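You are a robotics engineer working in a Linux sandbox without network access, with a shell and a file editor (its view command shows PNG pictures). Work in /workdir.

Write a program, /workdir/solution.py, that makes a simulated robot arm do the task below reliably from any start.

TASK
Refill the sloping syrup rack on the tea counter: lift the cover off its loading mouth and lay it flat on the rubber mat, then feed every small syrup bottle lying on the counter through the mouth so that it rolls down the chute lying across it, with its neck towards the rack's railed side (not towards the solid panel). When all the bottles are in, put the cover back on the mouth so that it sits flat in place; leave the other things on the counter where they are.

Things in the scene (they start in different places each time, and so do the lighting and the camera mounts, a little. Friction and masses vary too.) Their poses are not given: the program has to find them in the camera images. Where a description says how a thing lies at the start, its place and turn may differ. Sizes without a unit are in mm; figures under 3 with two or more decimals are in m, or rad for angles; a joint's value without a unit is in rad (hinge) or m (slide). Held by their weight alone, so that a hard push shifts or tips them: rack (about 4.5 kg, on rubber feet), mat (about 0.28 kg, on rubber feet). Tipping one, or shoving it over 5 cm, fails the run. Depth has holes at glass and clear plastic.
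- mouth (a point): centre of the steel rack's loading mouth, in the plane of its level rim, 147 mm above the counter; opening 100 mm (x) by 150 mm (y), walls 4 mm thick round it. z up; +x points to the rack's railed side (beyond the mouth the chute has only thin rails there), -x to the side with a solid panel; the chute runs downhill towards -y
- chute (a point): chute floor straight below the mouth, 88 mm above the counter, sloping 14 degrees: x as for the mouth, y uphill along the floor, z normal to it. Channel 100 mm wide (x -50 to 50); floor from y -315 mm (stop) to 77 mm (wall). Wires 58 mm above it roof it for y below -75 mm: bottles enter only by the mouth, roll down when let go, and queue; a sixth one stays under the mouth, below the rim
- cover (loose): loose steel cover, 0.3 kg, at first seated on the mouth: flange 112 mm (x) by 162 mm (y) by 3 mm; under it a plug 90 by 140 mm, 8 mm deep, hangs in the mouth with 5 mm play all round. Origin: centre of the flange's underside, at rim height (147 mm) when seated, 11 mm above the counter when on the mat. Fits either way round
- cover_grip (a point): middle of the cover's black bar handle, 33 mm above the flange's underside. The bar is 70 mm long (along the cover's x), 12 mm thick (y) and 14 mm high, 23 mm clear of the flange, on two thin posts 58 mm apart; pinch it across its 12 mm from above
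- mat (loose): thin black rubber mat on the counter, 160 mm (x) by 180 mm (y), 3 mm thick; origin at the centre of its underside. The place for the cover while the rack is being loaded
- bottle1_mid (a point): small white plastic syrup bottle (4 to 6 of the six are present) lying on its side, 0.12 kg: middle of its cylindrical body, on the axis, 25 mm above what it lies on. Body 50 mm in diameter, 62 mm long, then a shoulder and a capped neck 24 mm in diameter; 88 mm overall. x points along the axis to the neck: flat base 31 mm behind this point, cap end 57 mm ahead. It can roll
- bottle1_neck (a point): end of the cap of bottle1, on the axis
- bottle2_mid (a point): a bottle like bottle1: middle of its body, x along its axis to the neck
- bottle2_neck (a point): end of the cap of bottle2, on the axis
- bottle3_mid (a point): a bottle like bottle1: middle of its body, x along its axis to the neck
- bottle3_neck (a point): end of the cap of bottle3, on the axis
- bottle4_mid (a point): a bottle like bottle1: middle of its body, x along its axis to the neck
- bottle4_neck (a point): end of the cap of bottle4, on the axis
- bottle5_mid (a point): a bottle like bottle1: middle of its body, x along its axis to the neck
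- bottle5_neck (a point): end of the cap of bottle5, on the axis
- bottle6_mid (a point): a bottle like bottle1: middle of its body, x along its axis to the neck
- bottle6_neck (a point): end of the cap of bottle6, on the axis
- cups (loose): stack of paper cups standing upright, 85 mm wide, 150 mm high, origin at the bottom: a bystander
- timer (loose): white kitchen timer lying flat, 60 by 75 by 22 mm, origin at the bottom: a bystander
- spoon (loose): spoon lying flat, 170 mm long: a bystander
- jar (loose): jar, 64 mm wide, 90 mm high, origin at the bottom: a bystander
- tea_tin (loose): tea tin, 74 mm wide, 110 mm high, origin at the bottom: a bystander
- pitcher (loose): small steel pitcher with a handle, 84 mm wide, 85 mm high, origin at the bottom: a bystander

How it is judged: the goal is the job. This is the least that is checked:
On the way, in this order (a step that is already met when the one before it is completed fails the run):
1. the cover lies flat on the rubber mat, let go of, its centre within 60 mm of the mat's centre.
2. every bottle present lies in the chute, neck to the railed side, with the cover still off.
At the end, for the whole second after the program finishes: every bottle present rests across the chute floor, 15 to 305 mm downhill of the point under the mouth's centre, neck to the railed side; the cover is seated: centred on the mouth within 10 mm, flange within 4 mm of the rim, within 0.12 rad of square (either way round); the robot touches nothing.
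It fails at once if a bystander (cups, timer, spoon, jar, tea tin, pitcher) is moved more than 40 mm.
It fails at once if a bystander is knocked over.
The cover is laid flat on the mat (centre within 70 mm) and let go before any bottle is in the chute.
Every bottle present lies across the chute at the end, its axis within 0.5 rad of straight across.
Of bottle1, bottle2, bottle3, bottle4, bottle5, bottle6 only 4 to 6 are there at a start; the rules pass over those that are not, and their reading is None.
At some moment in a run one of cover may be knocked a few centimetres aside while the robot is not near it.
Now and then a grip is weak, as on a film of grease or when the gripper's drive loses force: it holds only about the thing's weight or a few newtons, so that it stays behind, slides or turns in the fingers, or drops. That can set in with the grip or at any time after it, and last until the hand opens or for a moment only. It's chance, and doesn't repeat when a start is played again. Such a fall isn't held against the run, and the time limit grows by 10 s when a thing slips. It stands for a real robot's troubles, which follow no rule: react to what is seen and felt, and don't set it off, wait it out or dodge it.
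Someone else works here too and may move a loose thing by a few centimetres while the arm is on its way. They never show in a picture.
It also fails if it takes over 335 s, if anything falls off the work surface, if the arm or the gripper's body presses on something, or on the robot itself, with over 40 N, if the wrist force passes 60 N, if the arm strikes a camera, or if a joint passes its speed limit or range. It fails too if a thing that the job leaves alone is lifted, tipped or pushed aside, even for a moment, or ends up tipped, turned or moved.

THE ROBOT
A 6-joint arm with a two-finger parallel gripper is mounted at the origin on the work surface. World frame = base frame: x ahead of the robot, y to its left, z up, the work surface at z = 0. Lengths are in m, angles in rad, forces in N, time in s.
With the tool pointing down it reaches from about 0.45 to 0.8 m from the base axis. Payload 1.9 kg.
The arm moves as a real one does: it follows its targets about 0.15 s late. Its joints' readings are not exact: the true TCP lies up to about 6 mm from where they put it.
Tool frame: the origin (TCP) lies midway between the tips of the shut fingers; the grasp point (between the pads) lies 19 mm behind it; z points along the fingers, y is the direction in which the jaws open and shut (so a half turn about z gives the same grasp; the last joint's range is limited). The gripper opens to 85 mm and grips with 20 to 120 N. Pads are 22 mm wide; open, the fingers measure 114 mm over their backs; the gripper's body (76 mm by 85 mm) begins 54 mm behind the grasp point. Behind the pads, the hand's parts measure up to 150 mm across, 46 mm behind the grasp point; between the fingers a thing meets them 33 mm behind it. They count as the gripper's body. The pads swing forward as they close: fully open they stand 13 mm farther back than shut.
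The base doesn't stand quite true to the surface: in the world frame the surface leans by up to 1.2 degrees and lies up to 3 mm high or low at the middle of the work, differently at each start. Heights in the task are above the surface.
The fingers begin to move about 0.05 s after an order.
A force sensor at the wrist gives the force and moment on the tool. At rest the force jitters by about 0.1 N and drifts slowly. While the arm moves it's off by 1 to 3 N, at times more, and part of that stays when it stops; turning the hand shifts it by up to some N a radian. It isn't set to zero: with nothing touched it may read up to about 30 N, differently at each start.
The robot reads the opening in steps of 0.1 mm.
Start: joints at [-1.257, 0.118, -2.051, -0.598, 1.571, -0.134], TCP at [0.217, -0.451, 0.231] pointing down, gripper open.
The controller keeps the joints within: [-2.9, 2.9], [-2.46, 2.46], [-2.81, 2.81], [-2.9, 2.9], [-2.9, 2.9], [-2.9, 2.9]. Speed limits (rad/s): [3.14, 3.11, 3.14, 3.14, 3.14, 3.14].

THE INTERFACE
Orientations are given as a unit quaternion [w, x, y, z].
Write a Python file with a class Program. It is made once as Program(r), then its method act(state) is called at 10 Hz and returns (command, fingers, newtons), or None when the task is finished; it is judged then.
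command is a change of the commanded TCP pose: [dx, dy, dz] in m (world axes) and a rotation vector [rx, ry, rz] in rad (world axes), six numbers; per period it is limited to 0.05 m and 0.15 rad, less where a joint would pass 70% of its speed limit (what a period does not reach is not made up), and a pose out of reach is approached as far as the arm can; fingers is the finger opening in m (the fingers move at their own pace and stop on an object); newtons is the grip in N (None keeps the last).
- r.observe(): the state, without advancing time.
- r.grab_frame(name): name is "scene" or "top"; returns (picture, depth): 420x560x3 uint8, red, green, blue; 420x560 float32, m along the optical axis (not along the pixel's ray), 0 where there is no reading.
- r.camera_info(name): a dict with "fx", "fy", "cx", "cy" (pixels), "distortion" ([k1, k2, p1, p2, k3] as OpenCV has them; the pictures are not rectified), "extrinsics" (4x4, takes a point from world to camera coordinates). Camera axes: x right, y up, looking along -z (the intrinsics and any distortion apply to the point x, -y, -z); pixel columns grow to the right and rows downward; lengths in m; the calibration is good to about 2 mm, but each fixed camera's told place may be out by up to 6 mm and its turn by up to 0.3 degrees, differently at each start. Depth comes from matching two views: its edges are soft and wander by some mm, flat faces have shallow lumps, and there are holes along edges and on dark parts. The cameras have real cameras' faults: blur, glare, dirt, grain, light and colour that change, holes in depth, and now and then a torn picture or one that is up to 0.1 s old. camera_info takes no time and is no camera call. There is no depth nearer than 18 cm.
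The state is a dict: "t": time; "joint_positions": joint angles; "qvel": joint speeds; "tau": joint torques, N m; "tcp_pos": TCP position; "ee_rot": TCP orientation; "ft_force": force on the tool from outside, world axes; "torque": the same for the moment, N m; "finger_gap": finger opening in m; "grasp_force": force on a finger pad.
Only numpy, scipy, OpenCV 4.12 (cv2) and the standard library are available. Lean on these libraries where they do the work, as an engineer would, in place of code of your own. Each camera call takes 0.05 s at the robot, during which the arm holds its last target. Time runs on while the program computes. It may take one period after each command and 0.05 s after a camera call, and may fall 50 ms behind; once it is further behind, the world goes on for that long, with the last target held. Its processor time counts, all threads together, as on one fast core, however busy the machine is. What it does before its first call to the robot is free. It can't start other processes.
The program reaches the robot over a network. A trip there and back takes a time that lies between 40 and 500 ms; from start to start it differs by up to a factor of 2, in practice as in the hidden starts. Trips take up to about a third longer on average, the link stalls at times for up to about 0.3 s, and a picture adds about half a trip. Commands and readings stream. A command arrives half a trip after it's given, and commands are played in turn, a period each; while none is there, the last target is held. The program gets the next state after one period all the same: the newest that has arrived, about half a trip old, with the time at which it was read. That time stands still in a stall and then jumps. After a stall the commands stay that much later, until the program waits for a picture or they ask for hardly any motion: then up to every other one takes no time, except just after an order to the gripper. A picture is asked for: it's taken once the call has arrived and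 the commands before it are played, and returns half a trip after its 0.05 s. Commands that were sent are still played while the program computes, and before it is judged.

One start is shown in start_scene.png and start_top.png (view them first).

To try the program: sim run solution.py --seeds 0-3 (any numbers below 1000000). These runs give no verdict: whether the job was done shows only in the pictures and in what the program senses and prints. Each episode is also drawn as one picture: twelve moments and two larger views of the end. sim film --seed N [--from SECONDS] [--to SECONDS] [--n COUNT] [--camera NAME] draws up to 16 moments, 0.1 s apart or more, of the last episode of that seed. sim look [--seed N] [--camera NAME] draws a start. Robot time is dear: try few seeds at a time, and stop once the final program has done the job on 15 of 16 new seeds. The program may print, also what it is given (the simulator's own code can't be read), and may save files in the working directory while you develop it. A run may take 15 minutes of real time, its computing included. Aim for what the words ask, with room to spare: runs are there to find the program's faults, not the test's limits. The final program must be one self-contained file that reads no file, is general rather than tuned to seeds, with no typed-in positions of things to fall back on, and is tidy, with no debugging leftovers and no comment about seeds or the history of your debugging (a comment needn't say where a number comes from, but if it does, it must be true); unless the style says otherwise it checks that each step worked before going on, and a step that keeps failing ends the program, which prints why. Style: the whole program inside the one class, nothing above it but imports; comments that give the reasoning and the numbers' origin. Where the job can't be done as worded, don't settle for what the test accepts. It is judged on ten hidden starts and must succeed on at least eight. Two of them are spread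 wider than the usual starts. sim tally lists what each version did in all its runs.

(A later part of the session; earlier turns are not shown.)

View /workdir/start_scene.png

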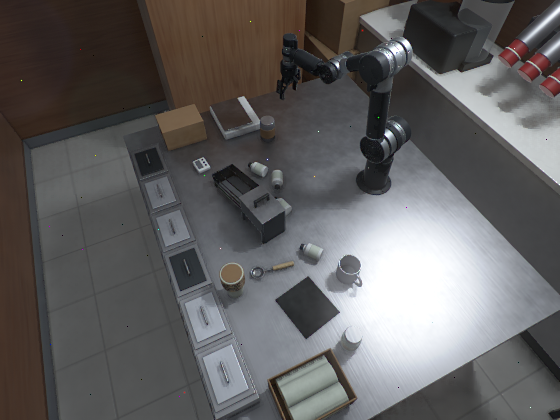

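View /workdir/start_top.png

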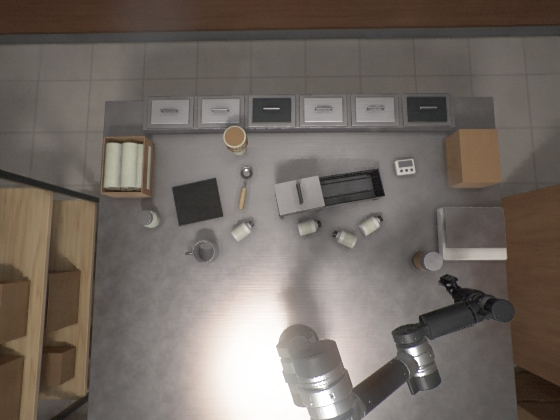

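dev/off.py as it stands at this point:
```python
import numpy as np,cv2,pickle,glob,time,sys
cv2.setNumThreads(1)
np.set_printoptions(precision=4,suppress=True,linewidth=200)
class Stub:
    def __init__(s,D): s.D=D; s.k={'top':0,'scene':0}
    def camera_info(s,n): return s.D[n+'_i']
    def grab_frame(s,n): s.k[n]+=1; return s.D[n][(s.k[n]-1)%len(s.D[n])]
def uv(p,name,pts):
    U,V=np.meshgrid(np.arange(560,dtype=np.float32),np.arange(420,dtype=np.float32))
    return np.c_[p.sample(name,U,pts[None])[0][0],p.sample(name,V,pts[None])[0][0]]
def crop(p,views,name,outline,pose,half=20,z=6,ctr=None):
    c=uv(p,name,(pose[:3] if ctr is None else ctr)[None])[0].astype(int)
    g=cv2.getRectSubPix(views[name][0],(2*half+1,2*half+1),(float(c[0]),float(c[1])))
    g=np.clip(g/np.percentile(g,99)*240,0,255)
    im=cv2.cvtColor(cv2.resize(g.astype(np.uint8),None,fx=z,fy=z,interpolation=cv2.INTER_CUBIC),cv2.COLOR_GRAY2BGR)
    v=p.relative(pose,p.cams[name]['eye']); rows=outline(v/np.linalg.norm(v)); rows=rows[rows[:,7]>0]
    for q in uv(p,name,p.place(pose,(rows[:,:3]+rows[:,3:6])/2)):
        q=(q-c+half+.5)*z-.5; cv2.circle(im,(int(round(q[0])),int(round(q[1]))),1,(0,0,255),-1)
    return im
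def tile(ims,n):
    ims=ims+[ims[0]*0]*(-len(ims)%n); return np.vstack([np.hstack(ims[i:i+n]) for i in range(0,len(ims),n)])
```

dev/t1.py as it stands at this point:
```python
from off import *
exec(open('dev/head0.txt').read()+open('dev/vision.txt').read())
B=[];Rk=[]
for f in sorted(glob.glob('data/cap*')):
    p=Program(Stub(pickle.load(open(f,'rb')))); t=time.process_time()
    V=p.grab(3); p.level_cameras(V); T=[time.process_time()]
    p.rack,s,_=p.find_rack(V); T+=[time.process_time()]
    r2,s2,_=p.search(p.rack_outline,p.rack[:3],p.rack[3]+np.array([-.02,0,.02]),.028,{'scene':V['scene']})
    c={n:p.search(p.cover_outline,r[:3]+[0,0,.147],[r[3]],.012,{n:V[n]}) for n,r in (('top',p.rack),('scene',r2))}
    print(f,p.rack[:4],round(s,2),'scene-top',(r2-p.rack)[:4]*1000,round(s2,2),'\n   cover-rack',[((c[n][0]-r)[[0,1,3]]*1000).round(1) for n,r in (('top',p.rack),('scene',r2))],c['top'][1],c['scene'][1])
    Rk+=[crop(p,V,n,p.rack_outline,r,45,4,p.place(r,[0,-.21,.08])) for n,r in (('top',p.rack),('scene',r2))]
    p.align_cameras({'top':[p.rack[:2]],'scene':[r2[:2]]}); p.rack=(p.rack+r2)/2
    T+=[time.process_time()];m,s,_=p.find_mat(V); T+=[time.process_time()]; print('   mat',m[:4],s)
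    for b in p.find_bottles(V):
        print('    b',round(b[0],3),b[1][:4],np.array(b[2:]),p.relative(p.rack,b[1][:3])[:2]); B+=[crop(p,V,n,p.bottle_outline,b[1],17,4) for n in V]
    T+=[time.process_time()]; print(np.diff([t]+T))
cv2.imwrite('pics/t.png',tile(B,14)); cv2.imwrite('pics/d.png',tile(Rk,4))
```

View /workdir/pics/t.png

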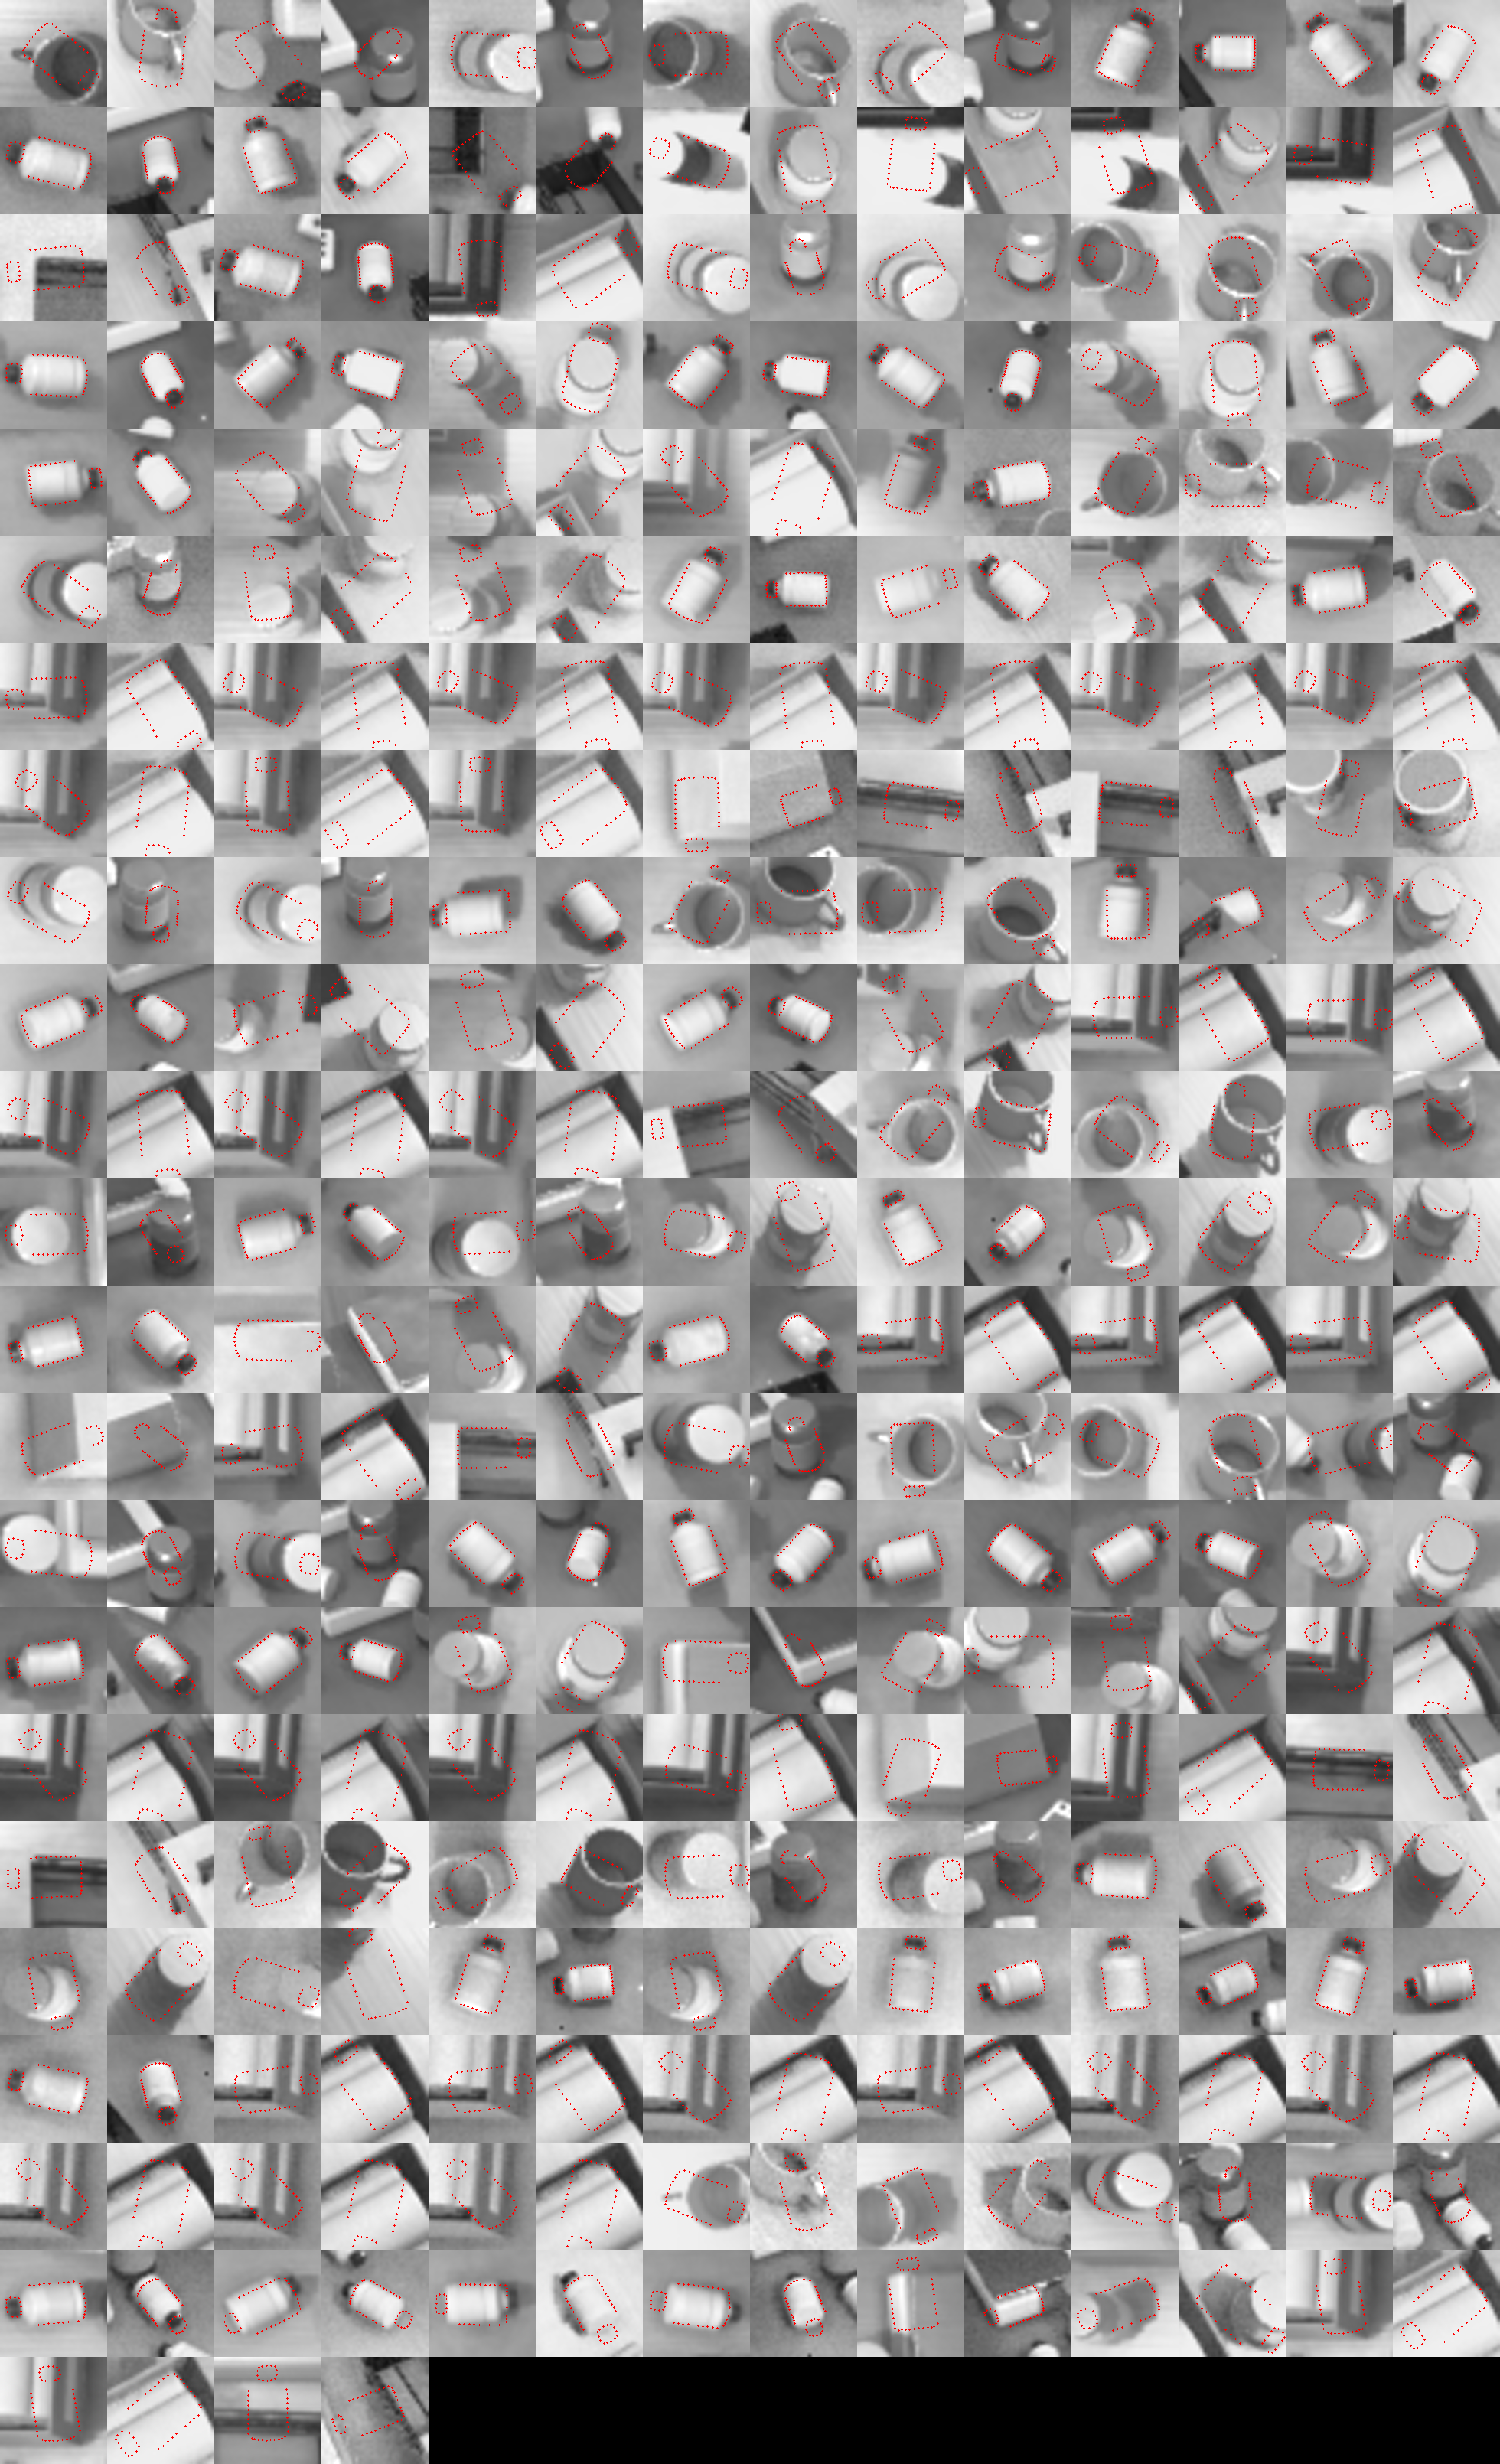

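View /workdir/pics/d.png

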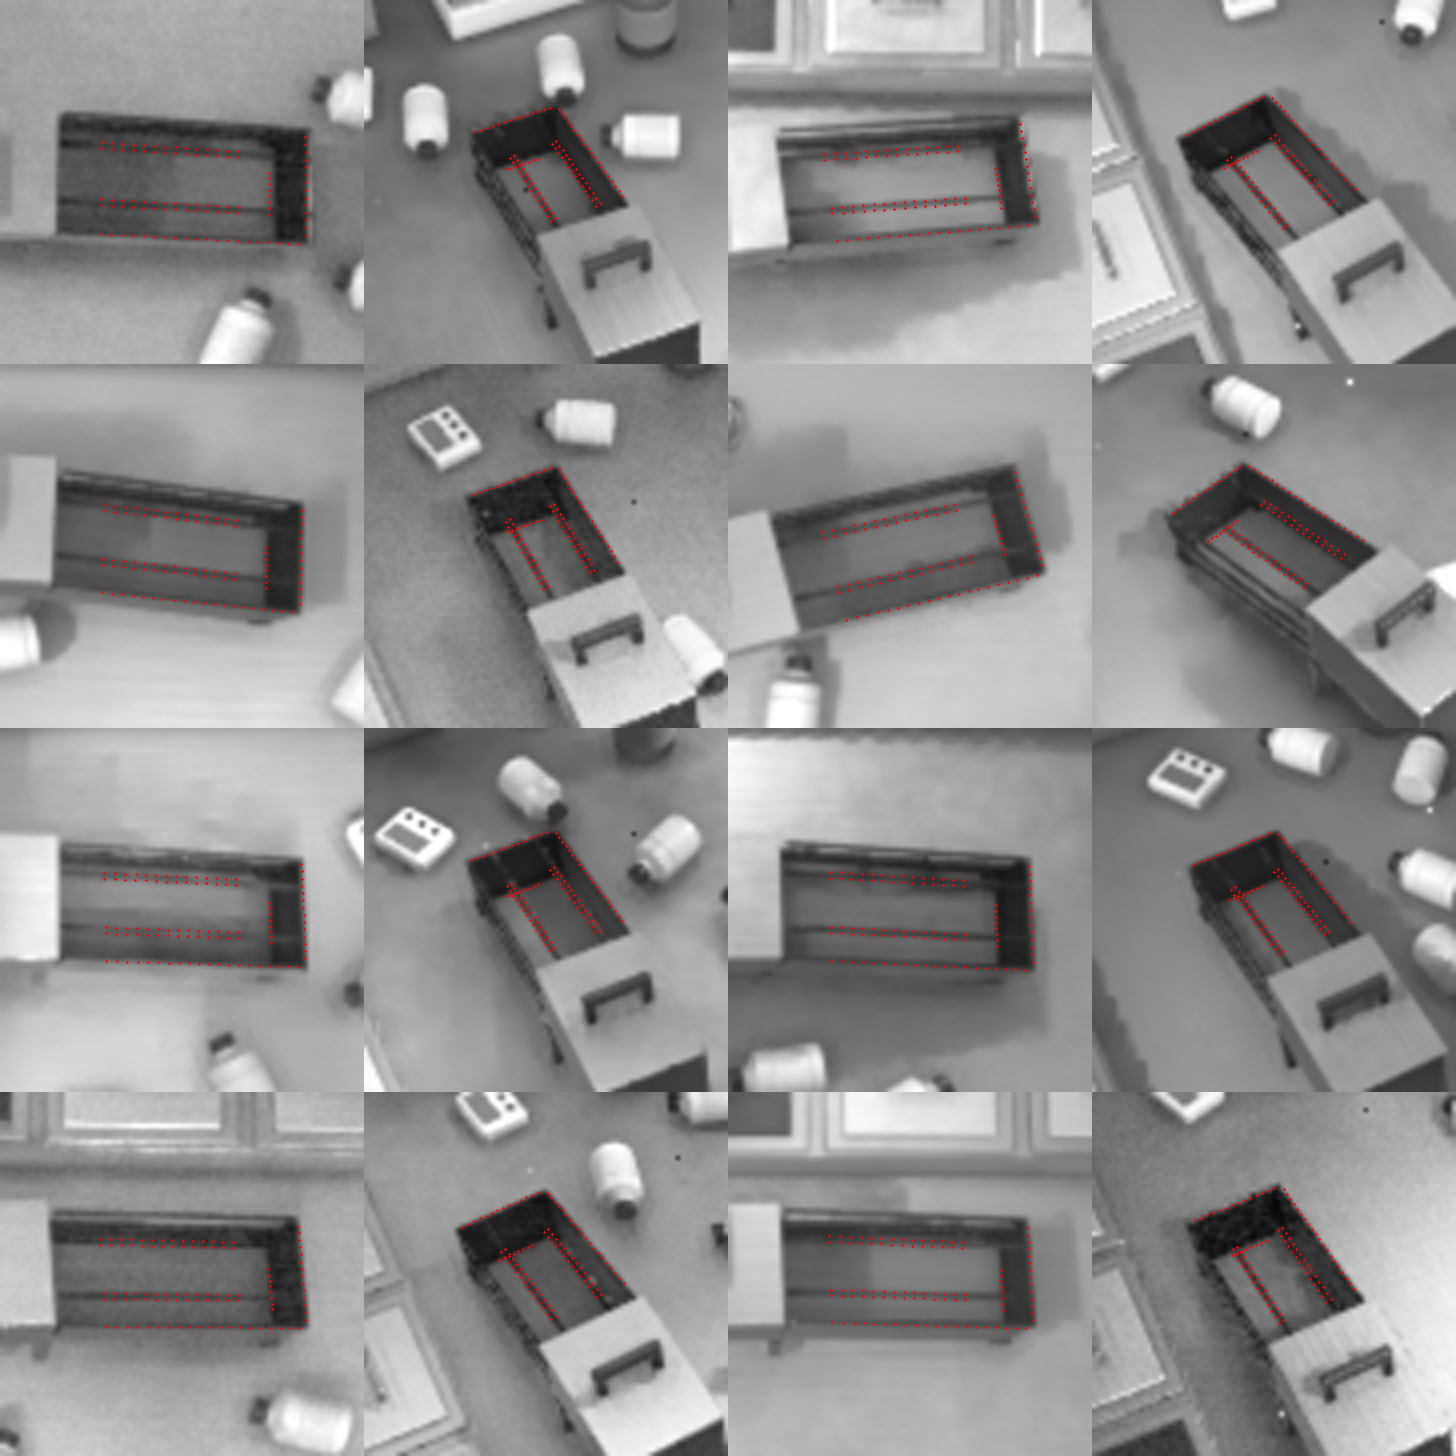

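```bash
cd /workdir; python3 - <<'E'
s=open('dev/vision.txt').read()
a=s.index('    def refine(');b=s.index('    # ------------------------------------------------------------------ finding')
s=s[:a]+'''    def refine(self, outline, pose, steps, views, hidden=0.05):
        """Climb from `pose` in ever finer steps. Returns pose, score and share in sight."""
        for shrink in (1, 0.5, 0.25, 0.12):
            for _ in range(4):
                trials = pose + self.grid(np.multiply(steps, shrink), 1)
                values, share = self.scores(outline, pose, trials, views, hidden)
                if values.max() <= values[len(values) // 2]:
                    break
                pose = trials[values.argmax()]
        return pose, values.max(), share

    def search(self, outline, size, centre, yaws, reach, views, hidden=0.05):
        """Best level pose within `reach` of `centre` at about one of the given turns.
        `size` is how far from the origin the outline lies; it sets the step in the turn."""
        offsets, found = self.grid([0.004, 0.004, 0, 0, 0, 0], int(round(reach / 0.004))), []
        for yaw in yaws:
            pose = np.r_[centre, yaw, 0, 0]
            values = self.scores(outline, pose, pose + offsets, views, hidden)[0]
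            found.append((values.max(), pose + offsets[values.argmax()]))
        found.sort(key=lambda f: -f[0])
        steps = [0.002, 0.002, 0, 0.002 / size, 0, 0]
        return max((self.refine(outline, f[1], steps, views, hidden) for f in found[:2]), key=lambda f: f[1])

'''+s[b:]
s=s.replace('self.search(self.rack_outline, centre','self.search(self.rack_outline, 0.22, centre').replace('self.search(self.mat_outline, centre','self.search(self.mat_outline, 0.1, centre')
a=s.index('    def bottle_outline(');b=s.index('    def cover_outline(')
s=s[:a]+'''    def bottle_outline(self, view):
        body = np.vstack(self.round_outline(view, -0.031, 0.031, 0.025, 0, (9, 9), 2, (1, 0)))
        cap = self.round_outline(view, self.CAP_START, 0.057, 0.012, 0, (2, 5), -1, (1.5, 1))
        if view[0] < -0.45:  # seen from behind, the shoulder hides the start of the cap
            cap[2][:, 7] = 0
        # Black cap against white body tells the two ends apart even in a blurred picture.
        ends = [[0.052, 0, 0, x, 0, 0, -1, 3] for x in (-0.022, 0.0, 0.015)]
        return np.vstack([body, *cap, ends])

'''+s[b:]
s=s.replace("np.where(rows[:, 6] == 0, abs(step), step * rows[:, 6])","np.maximum(step * self.BRIGHT[kind], step * self.DARK[kind])").replace("            step = np.maximum(step * self.B","            kind = rows[:, 6].astype(int)\n            step = np.maximum(step * self.B")
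a=s.index('    def find_bottles(')
s=s[:a]+'''    def find_bottles(self, views):
        """Poses of the bottles that lie outside the rack."""
        # In the soft depth a bottle is a ridge 40 to 55 mm high (more if it lies on something)
        # with low ground round most of it. The timer is lower, the rest higher or wider.
        height, rack = self.heights(views, 0.04), self.in_rack(self.cells, 0.004)
        not_top = np.clip((abs(height - 0.051) - 0.011) / 0.012, 0, 1)
        not_top[rack] = 1
        not_low = np.clip((height - 0.015) / 0.015, 0, 1) * np.where(self.in_rack(self.cells, 0.02), 0.3, 1)
        x, y = np.mgrid[-18:19, -18:19] * self.CELL
        yaws, misfits = np.arange(8) * np.pi / 8, []
        for yaw in yaws:
            along, across = abs(np.cos(yaw) * x + np.sin(yaw) * y), abs(np.cos(yaw) * y - np.sin(yaw) * x)
            top = (along < 0.026) & (across < 0.011)
            ring = abs(np.hypot(np.maximum(along - 0.019, 0), across) - 0.042) < 0.006
            misfits.append(cv2.filter2D(not_top, -1, top / top.sum()) + cv2.filter2D(not_low, -1, ring / ring.sum()))
        misfit, found = np.where(self.reachable, np.min(misfits, axis=0), 9), []
        while misfit.min() < 0.55:
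            near = np.linalg.norm(self.cells - self.cells[np.unravel_index(misfit.argmin(), misfit.shape)], axis=2) < 0.04
            centre = self.cells[near & (misfit < misfit.min() + 0.08)].mean(0)
            pose, score, _ = self.search(self.bottle_outline, 0.035, centre + [0, 0, self.RADIUS],
                                         np.arange(0, 6.28, 0.26), 0.012, views)
            found.append((score, pose, misfit.min(), np.linalg.norm(pose[:2]-centre[:2])))
            misfit[near] = 9
        return found
'''
open('dev/vision.txt','w').write(s)
h=open('dev/head0.txt').read().replace("    @staticmethod","    BRIGHT=np.array([1,1,1,-1.]);DARK=np.array([-1,1,-.4,-1.])\n    @staticmethod",1)
open('dev/head0.txt','w').write(h)
E
cat > dev/t1.py <<'E'
from off import *
exec(open('dev/head0.txt').read()+open('dev/vision.txt').read())
B=[];Rk=[];ALL=[]
for f in sorted(glob.glob('data/cap*')):
    p=Program(Stub(pickle.load(open(f,'rb')))); t=time.process_time()
    V=p.grab(3); p.level_cameras(V); T=[time.process_time()]
    p.rack,s,_=p.find_rack(V); T+=[time.process_time()]
    r2,s2,_=p.search(p.rack_outline,.22,p.rack[:3],p.rack[3]+np.array([-.02,0,.02]),.028,{'scene':V['scene']})
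    c={n:p.search(p.cover_outline,.06,r[:3]+[0,0,.147],[r[3]],.016,{n:V[n]}) for n,r in (('top',p.rack),('scene',r2))}
    print(f,p.rack[:4],round(s,2),'scene-top',(r2-p.rack)[:4]*1000,round(s2,2),'\n   cover-rack',[((c[n][0]-r)[[0,1,3]]*1000).round(1) for n,r in (('top',p.rack),('scene',r2))],round(c['top'][1],2),round(c['scene'][1],2))
    Rk+=[crop(p,V,n,p.cover_outline,c[n][0],33,5) for n in V]
    p.align_cameras({n:[c[n][0][:2]] for n in V}); p.rack=(p.rack+r2)/2
    T+=[time.process_time()];m,s,_=p.find_mat(V); T+=[time.process_time()]
    st=[.002,.002,0,.04,0,0]
    d=lambda o,b:(p.refine(o,b,st,{'scene':V['scene']})[0]-p.refine(o,b,st,{'top':V['top']})[0])[[0,1,3]]*1000
    print('   mat',m[:4],round(s,2),d(p.mat_outline,m)); bs=p.find_bottles(V); T+=[time.process_time()]
    for b in bs:
        print('    b',round(b[0],3),b[1][[0,1,3]],np.array(b[2:]),d(p.bottle_outline,b[1]).round(1)); B+=[crop(p,V,n,p.bottle_outline,b[1],17,4) for n in V]
    print(np.diff([t]+T)); ALL.append((p,V,c,m,[b[1] for b in bs if b[2]<.3]))
cv2.imwrite('pics/t.png',tile(B,12)); cv2.imwrite('pics/d.png',tile(Rk,4))
E
OMP_NUM_THREADS=1 python3 dev/t1.py
```

View /workdir/pics/t.png

```text
data/cap00_91343.pkl [ 0.5235 -0.0072  0.     -0.0205] 0.39 scene-top [-8.48   13.26    0.     14.1818] 0.42 
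   cover-rack [array([-0.5, -9. , 16.7]), array([  3.2, -12.2,  -4.3])] 0.32 0.43
   mat [0.5793 0.425  0.     2.765 ] 0.68 [-3.  -4.  -4.8]
    b 0.509 [ 0.3693 -0.2697  5.82  ] [0.     0.0061] [-3.5 -3.  -5.2]
    b 0.445 [0.4189 0.0932 0.6583] [0.    0.007] [ -2.5  -4.7 -14.8]
    b 0.533 [ 0.4207 -0.4185  1.3029] [0.0011 0.0062] [ -0.5  -0.3 -10. ]
    b 0.563 [ 0.5965 -0.4049  1.264 ] [0.002  0.0085] [ -1.3  -1.5 -15.2]
    b 0.411 [0.471  0.2064 0.3343] [0.0081 0.0028] [ -3.5  -5.5 -19.6]
    b 0.216 [0.2605 0.4213 4.6086] [0.2274 0.0179] [ -8.   -9.  165.2]
    b 0.217 [0.3068 0.3598 2.96  ] [0.2399 0.0223] [  5.7   9.9 309.2]
    b 0.327 [ 0.3348 -0.5676  4.2029] [0.4115 0.0144] [ -2.3   1.5 -74.8]
    b 0.319 [ 0.477  -0.551   6.3331] [0.4257 0.014 ] [ -0.5   5.8 -55.2]
    b 0.236 [ 0.5079 -0.5716  5.2211] [0.4975 0.0271] [ -0.5   2.5 -70. ]
[0.0511 0.3336 0.0497 0.2623 0.9941]
data/cap01_92448.pkl [0.6872 0.1003 0.     0.1466] 0.3 scene-top [ 2.26 11.24  0.   12.  ] 0.53 
   cover-rack [array([ -1.3,  -7. , -16.7]), array([  0.7, -10.2,  -8.3])] 0.38 0.5
   mat [0.504  0.3608 0.     0.2222] 0.6 [-1.26 -3.24  4.8 ]
    b 0.455 [ 0.4865 -0.001   4.8514] [0.    0.002] [ -2.   -5.5 -10. ]
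    b 0.534 [ 0.4524 -0.1087  5.62  ] [0.     0.0021] [-2.8 -3.2 55.6]
    b 0.474 [0.4152 0.1349 5.46  ] [0.     0.0033] [-0.3 -5.2 20. ]
    b 0.47 [0.4844 0.2044 0.3486] [0.0007 0.0087] [-2.  -6.  50.4]
    b 0.56 [ 0.4045 -0.4334  1.5457] [0.0067 0.0097] [ -0.  -2. -10.]
    b 0.549 [ 0.4729 -0.3074  0.9543] [0.0077 0.0096] [ 0.  -1.7  4.8]
    b 0.193 [0.3035 0.454  4.2834] [0.1051 0.0117] [ -6.5  -7.7 130. ]
    b 0.169 [0.3232 0.3774 2.5114] [0.2605 0.0128] [ 14.    7.8 395.2]
    b 0.274 [ 0.4813 -0.5581  0.0069] [0.3943 0.0118] [ 1.2  3.  50. ]
    b 0.349 [ 0.3356 -0.575   4.2097] [0.4226 0.0197] [ -1.3  -2.  -25.6]
    b 0.166 [0.2805 0.4502 5.8371] [0.4771 0.0227] [ 6.8  3.  35.2]
[0.0556 0.3412 0.0501 0.2846 1.0643]
data/cap02_92535.pkl [ 0.6377 -0.0005  0.     -0.053 ] 0.36 scene-top [-2.5     7.5     0.     12.0909] 0.45 
   cover-rack [array([ 0.7, -3. , 12.3]), array([ 2., -8.,  4.])] 0.39 0.48
   mat [0.5705 0.3733 0.     2.85  ] 0.56 [-2.74 -3.    9.6 ]
    b 0.465 [ 0.5047 -0.402   5.7131] [0.0006 0.0018] [-1.8 -3.7 45.2]
    b 0.304 [0.5214 0.1968 5.04  ] [0.0037 0.0021] [-1.8 -6.  60. ]
    b 0.379 [0.3045 0.3082 6.0114] [0.005  0.0096] [-4.5 -8.3 90.4]
    b 0.51 [ 0.5402 -0.0483  1.7269] [0.0309 0.0085] [ -4.5  -2.7 -65.2]
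    b 0.19 [0.3252 0.4715 4.1314] [0.2611 0.0108] [  2.    3.3 135.2]
    b 0.181 [0.3302 0.3876 2.252 ] [0.2722 0.0117] [  3.7  -3.2 -80. ]
    b 0.184 [ 0.707  -0.2187  4.0034] [0.381  0.0297] [-10.5   4.  234.8]
    b 0.295 [ 0.4743 -0.5572  0.0074] [0.3915 0.0163] [   2.3   -1.  -180. ]
    b 0.155 [ 0.72   -0.1607  3.8531] [0.5149 0.0302] [  -7.5  -23.  -409.6]
[0.0666 0.3494 0.0431 0.2688 0.8729]
data/cap03_92568.pkl [0.5195 0.135  0.     0.2829] 0.38 scene-top [10.5     5.98    0.      5.2727] 0.39 
   cover-rack [array([ 2.5, -6.5, -8.3]), array([  4., -12.,   4.])] 0.39 0.44
   mat [0.57   0.3822 0.     3.06  ] 0.62 [-0.74 -2.5   4.8 ]
    b 0.457 [0.3627 0.2528 1.6629] [0.     0.0043] [ -0.5  -5.  -20. ]
    b 0.433 [ 0.485  -0.4351  5.1217] [0.0024 0.0048] [-1.3 -4.5 35.2]
    b 0.462 [ 0.5222 -0.2952  5.2714] [0.0031 0.0035] [-0.8 -4.2 45.6]
    b 0.417 [0.4308 0.0365 6.2183] [0.0068 0.0042] [-2.7 -6.  30.4]
    b 0.189 [0.379  0.4585 4.1171] [0.2218 0.0075] [ -2.  -4. 220.]
    b 0.237 [ 0.4813 -0.5485  6.2251] [0.3943 0.0188] [  3.2  -0.2 -10. ]
    b 0.169 [0.3658 0.3695 1.8914] [0.3978 0.0152] [   0.8   -9.5 -124.8]
    b 0.281 [ 0.3436 -0.5615  1.2617] [0.419  0.0128] [  -1.3   12.7 -310.4]
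    b 0.176 [ 0.3781 -0.5387  0.5063] [0.525  0.0079] [12.   2.  84.8]
[0.0569 0.3155 0.0448 0.2523 0.8455]
data/cap04_2944.pkl [ 0.6222  0.016   0.     -0.0302] 0.34 scene-top [-5.76   -1.26    0.     25.7273] 0.34 
   cover-rack [array([ -1.5,  -6.8, -12.3]), array([  3. ,  -9. , -12.3])] 0.43 0.46
   mat [0.4718 0.2862 0.     3.1476] 0.64 [-4.24 -1.48  4.8 ]
    b 0.402 [ 0.4036 -0.1125  4.9714] [0.0002 0.005 ] [ -2.3  -6.5 -30. ]
    b 0.458 [0.4852 0.0856 1.7526] [0.0005 0.0056] [ -4.   -2.3 -14.8]
    b 0.447 [ 0.4492 -0.2578  0.4343] [0.0006 0.0063] [-2.  -5.8 30. ]
    b 0.489 [ 0.5504 -0.4166  1.7811] [0.011  0.0055] [-0.3 -5.8 20. ]
    b 0.167 [0.2808 0.4146 4.5869] [0.2584 0.0214] [  -5.5   -5.5 -274.8]
    b 0.158 [0.3273 0.3093 1.0257] [0.2969 0.0205] [  5.5  10.2 185.2]
    b 0.311 [ 0.3344 -0.575   1.4457] [0.4093 0.0116] [ -3.8  -1.2 -54.8]
    b 0.234 [ 0.4727 -0.5593 -0.0503] [0.4142 0.0071] [  1.8  -4.5 114.4]
    b 0.183 [ 0.5028 -0.6298  5.1143] [0.5393 0.02  ] [ 3.2 -1.  60. ]
[0.0582 0.3416 0.048  0.2546 0.8377]
data/cap05_3205.pkl [0.6067 0.0215 0.     0.025 ] 0.37 scene-top [-7.74    9.24    0.     14.7273] 0.4 
   cover-rack [array([-1.5, -3.7, 16.7]), array([ 1.5, -7. ,  8.3])] 0.4 0.46
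   mat [0.5875 0.3517 0.     3.0376] 0.6 [ 1.   -1.26  0.  ]
    b 0.521 [ 0.461  -0.0818  1.7274] [0.     0.0055] [ -1.8  -1.3 -20. ]
    b 0.47 [ 0.4757 -0.4424  5.4   ] [0.     0.0033] [ -4.5  -3.3 -10. ]
    b 0.552 [0.4146 0.1118 0.4029] [0.     0.0065] [-1.5 -2.5 24.4]
    b 0.501 [ 0.4246 -0.187   5.2886] [0.0011 0.0057] [ -2.   -4.5 -14.8]
    b 0.505 [0.4105 0.2747 1.8989] [0.0014 0.0034] [  1.   -4.  -15.2]
    b 0.433 [ 0.3645 -0.346   3.9714] [0.0275 0.0005] [ -6.2  -2.5 -30. ]
    b 0.173 [0.3023 0.4456 4.4554] [0.1798 0.0152] [-1.2  2.5 84.8]
    b 0.169 [0.3348 0.3707 2.6114] [0.3497 0.0224] [ 15.2   9.2 333.6]
    b 0.257 [ 0.4763 -0.5563  0.0291] [0.3882 0.0174] [-2.2 -1.   0.4]
    b 0.174 [ 0.6915 -0.1418  4.0526] [0.4705 0.0228] [-17.7  -2.3 159.2]
[0.0507 0.3048 0.0517 0.2557 0.9319]
data/cap06_3690.pkl [0.687  0.0728 0.     0.0705] 0.35 scene-top [ 2.26    4.      0.     25.6364] 0.47 
   cover-rack [array([-1. , -3.8,  4.3]), array([  4.5,  -5.8, -16.7])] 0.43 0.52
   mat [0.496 0.425 0.    0.555] 0.67 [-3.26 -2.24  9.6 ]
    b 0.377 [ 0.4591 -0.1355 -0.0926] [0.     0.0066] [ -5.   -0.2 -35.2]
    b 0.439 [ 0.4767 -0.4343  0.1354] [0.     0.0078] [-4.5 -3.3  5.2]
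    b 0.442 [ 0.4265 -0.3284  5.9514] [0.     0.0074] [ -4.   -2.2 -10. ]
    b 0.359 [0.3657 0.3436 1.4954] [0.0005 0.0043] [ -5.   -5.8 -15.2]
    b 0.434 [0.5082 0.0363 6.04  ] [0.0011 0.006 ] [-4.8 -2.2  5.2]
    b 0.456 [ 0.5782 -0.2669  1.3429] [0.0032 0.0078] [-3. -3. 10.]
    b 0.185 [0.1759 0.4893 4.68  ] [0.2118 0.0185] [-10.    4.5 -80. ]
    b 0.174 [0.2108 0.4061 1.7697] [0.2214 0.0141] [   3.2   -3.  -145.2]
    b 0.212 [ 0.7886 -0.0983  4.1097] [0.334  0.0196] [  -5.    -5.5 -105.2]
    b 0.204 [0.1456 0.4485 0.2457] [0.416  0.0181] [  7.2   4.8 165.2]
    b 0.224 [ 0.4839 -0.5598  6.24  ] [0.4204 0.0132] [  1.8  -2.  -30.8]
    b 0.224 [ 0.7852 -0.1388  4.224 ] [0.4431 0.0129] [   2.2   -7.2 -124.8]
    b 0.279 [ 0.3458 -0.5777  1.564 ] [0.5194 0.0067] [ -4.3 -14.7 -10.4]
    b 0.153 [ 0.5155 -0.6222  5.1714] [0.5274 0.0095] [  3.   -3.2 -50. ]
[0.0635 0.3353 0.0475 0.2564 1.2391]
data/cap07_3932.pkl [0.698  0.12   0.     0.0364] 0.29 scene-top [ 3.74    4.      0.     19.3636] 0.53 
   cover-rack [array([ -3.2,  -6. , -16.7]), array([ -0.5, -10.5,  12.3])] 0.45 0.47
   mat [0.4678 0.464  0.     2.9998] 0.53 [-7.   -1.24 14.8 ]
    b 0.399 [ 0.4089 -0.215   5.2863] [0.0009 0.0056] [-5.  -9.2 85.2]
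    b 0.504 [ 0.4011 -0.3595  1.6486] [0.0031 0.0085] [ -1.   -7.5 -44.4]
    b 0.362 [0.466  0.075  4.8229] [0.0126 0.0022] [-5.3 -9.  55.2]
    b 0.397 [ 0.4923 -0.4015  4.6086] [0.0133 0.004 ] [ -1.3 -13.2  59.6]
    b 0.203 [0.2493 0.3815 4.7731] [0.17   0.0254] [ -5.7  -6.3 164.8]
    b 0.213 [0.3055 0.3155 2.924 ] [0.3531 0.0193] [  2.2   6.2 124.8]
    b 0.321 [ 0.4834 -0.5584  3.0983] [0.4011 0.014 ] [ -2.   -5.  139.6]
    b 0.27 [ 0.3434 -0.5727  1.4171] [0.4437 0.0033] [-2.5  5.2 24.8]
    b 0.236 [ 0.7967 -0.114   3.9811] [0.4823 0.0272] [ 0.5  4.2 30. ]
    b 0.196 [ 0.7944 -0.0184  2.1514] [0.5275 0.0224] [-4.2 -4.  70. ]
[0.0532 0.3118 0.0417 0.2424 0.9133]
```

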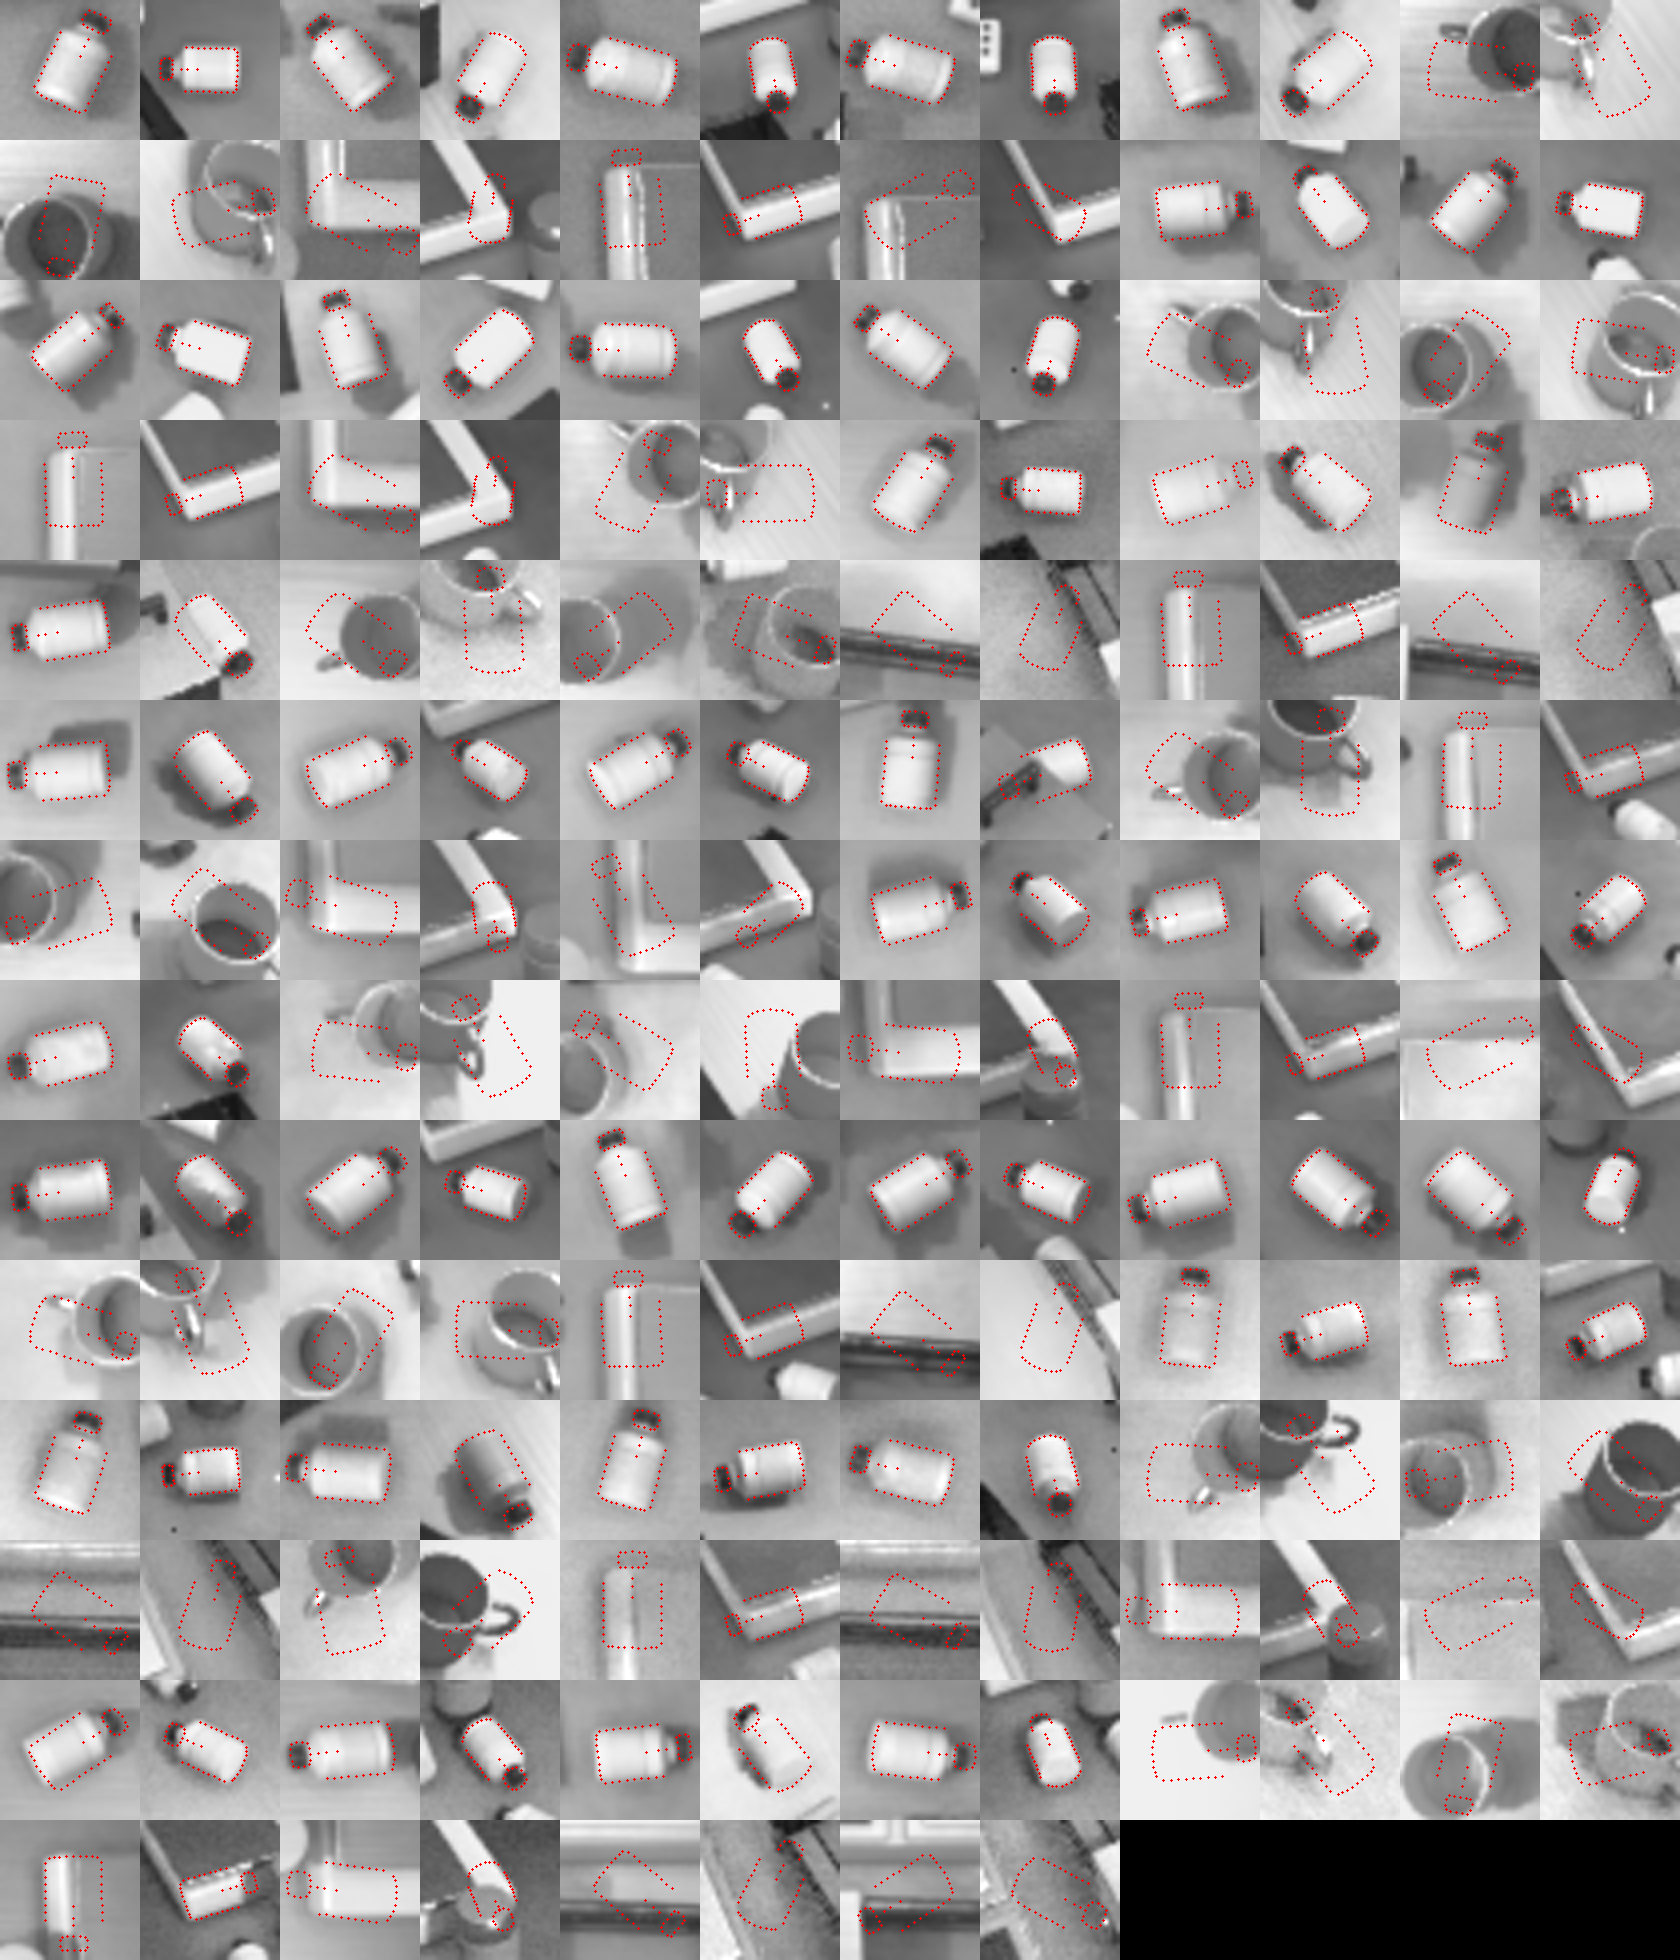

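```bash
cd /workdir; python3 - <<'E'
s=open('dev/vision.txt').read()
s=s.replace('''        rows = self.round_outline(view, -0.035, 0.035, 0.007, 0.033, (12, 3), -1, (2, 2))
''','''        rows, facing = [], np.sign(view)
        for s in (-1, 1):  # the bar's silhouette: of a box's parallel edges, the two across the view
            y, z = s * 0.006, 0.033 - s * facing[1] * 0.007
            rows.append(self.edge(np.linspace([-0.021, y, z], [0.021, y, z], 10), [0, s, z - 0.033], view, -1))
            x, z = s * 0.035, 0.033 - s * facing[0] * 0.007
            rows.append(self.edge(np.linspace([x, -0.004, z], [x, 0.004, z], 3), [s, 0, 0], view, -1, 2))
''').replace("[0, s, z - 0.033]","[0, y, z - 0.033]")
s=s.replace("line((x, -0.12, 0.06), (x, -0.25, 0.06), 14)","line((x, -0.12, self.WZ), (x, -0.25, self.WZ), 14)").replace("(-0.025, 0.025) for","(-self.WX, self.WX) for").replace("-0.053,","-self.PX,").replace("-0.318,","-self.SY,").replace("-0.315, 0)","-self.FY, 0)")
open('dev/vision.txt','w').write(s)
h=open('dev/head0.txt').read().replace("PANEL=.06","WZ=.06;WX=.025;PX=.053;SY=.318;FY=.315;PANEL=.06")
open('dev/head0.txt','w').write(h)
E
cat > dev/t2.py <<'E'
import io,contextlib
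with contextlib.redirect_stdout(io.StringIO()): exec(open('dev/t1.py').read().replace('b[2]<.3','b[2]<.1'))
st=[.002,.002,0,.03,0,0]
C=[]
for p,V,c,m,bs in ALL:
    cov=(c['top'][0]+c['scene'][0])/2
    for it in range(2):
        th=[(p.mat_outline,m)]+[(p.bottle_outline,b) for b in bs]
        p.align_cameras({n:[p.refine(o,b,st,{n:V[n]})[0][:2] for o,b in th] for n in V})
    th=[(p.cover_outline,cov),(p.mat_outline,m)]+[(p.bottle_outline,b) for b in bs]
    print([((p.refine(o,b,st,{'scene':V['scene']})[0]-p.refine(o,b,st,{'top':V['top']})[0])[:2]*1000).round(1).tolist() for o,b in th])
    C.append(p.refine(p.cover_outline,cov,st,V)[0])
def tot():
    S=0
    for (p,V,*_),cov in zip(ALL,C):
        p.rack,s,_=p.refine(p.rack_outline,p.rack,[.002,.002,0,.009,0,0],V); S+=s
    return S/len(ALL)
best=tot()
for it in range(4):
    for k in 'WZ WX PX PANEL SY STOP FY'.split():
        for d in (.002,-.002,.001,-.001):
            o=getattr(Program,k); setattr(Program,k,o+d); s=tot()
            if s>best: best=s
            else: setattr(Program,k,o)
    print(best,{k:round(getattr(Program,k),4) for k in 'WZ WX PX PANEL SY STOP FY'.split()})
tot()
for (p,V,*_),cov in zip(ALL,C):
    f=lambda n:p.refine(p.rack_outline,p.rack,[.002,.002,0,.009,0,0],{n:V[n]})[0]
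    print('cover-rack',(p.relative(p.rack,cov[:3])[:2]*1000).round(1),round((cov[3]-p.rack[3])*1000),' scene-top',((f('scene')-f('top'))[[0,1,3]]*1000).round(1))
for cs in (.041,.043,.045,.047,.049):
    Program.CAP_START=cs; print(cs,np.mean([p.refine(p.bottle_outline,b,st,V)[1] for p,V,c,m,bs in ALL for b in bs]))
E
OMP_NUM_THREADS=1 python3 dev/t2.py
```

```text
[[4.0, 3.2], [1.2, 0.8], [-1.7, -0.5], [-0.2, -0.7], [1.0, 1.3], [1.3, -0.2], [-0.8, -0.5]]
[[3.2, 4.3], [0.7, 2.5], [0.8, -0.5], [-1.5, -0.3], [-0.7, -1.8], [-0.3, -0.8], [0.3, 0.2], [1.0, 1.0]]
[[4.0, 3.5], [1.2, 2.0], [0.0, -0.2], [1.3, -1.0], [-1.0, -1.3], [-2.0, 1.3]]
[[1.5, 4.7], [0.3, 1.0], [0.8, -0.8], [-0.5, 0.0], [0.5, 1.0], [-1.2, -1.3]]
[[2.3, 3.0], [0.8, 0.5], [-0.3, 0.7], [0.5, -1.3], [-0.2, 0.2], [-0.3, 0.7]]
[[2.2, 6.0], [-0.2, 2.0], [0.2, 2.2], [-0.5, -0.0], [1.0, -1.0], [0.5, -2.0], [0.0, 0.2], [-1.2, 0.5]]
[[5.0, 2.3], [1.5, 1.0], [-0.7, -1.0], [-0.8, 2.3], [0.0, 0.5], [-0.7, -3.2], [-0.5, 0.2], [1.0, -0.8]]
[[3.0, 5.0], [0.3, 1.0], [-1.5, 1.2], [1.5, 3.5], [-1.2, -2.5], [0.5, -1.5]]
0.3688122710296902 {'WZ': 0.057, 'WX': 0.025, 'PX': 0.054, 'PANEL': 0.057, 'SY': 0.32, 'STOP': 0.057, 'FY': 0.318}
0.3814717365000101 {'WZ': 0.055, 'WX': 0.025, 'PX': 0.054, 'PANEL': 0.054, 'SY': 0.322, 'STOP': 0.055, 'FY': 0.318}
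0.3857710818607363 {'WZ': 0.055, 'WX': 0.025, 'PX': 0.054, 'PANEL': 0.051, 'SY': 0.324, 'STOP': 0.052, 'FY': 0.317}
0.3872412641803863 {'WZ': 0.055, 'WX': 0.025, 'PX': 0.054, 'PANEL': 0.051, 'SY': 0.326, 'STOP': 0.05, 'FY': 0.317}
cover-rack [  2.5 -10. ] -7  scene-top [-1.  -0.7 -2.2]
cover-rack [-1.5 -8.2] -14  scene-top [0. 0. 0.]
cover-rack [ 1.8 -4.1] 6  scene-top [0.3 5.3 2.1]
cover-rack [  0.9 -10.4] -1  scene-top [-2.   4.7  2.3]
cover-rack [ 1.2 -5.9] -20  scene-top [-1.7  3.7 -1.1]
cover-rack [-0.9 -4.3] -1  scene-top [-1.   3.   4.6]
cover-rack [ 0.3 -6.3] 0  scene-top [-2.   3.  12.3]
cover-rack [-2.2 -9.6] -16  scene-top [-0.  6. -1.]
0.041 0.4557311333169723
0.043 0.47067486894016053
0.045 0.4798112387842845
0.047 0.48219535179510375
0.049 0.477256361069179
```

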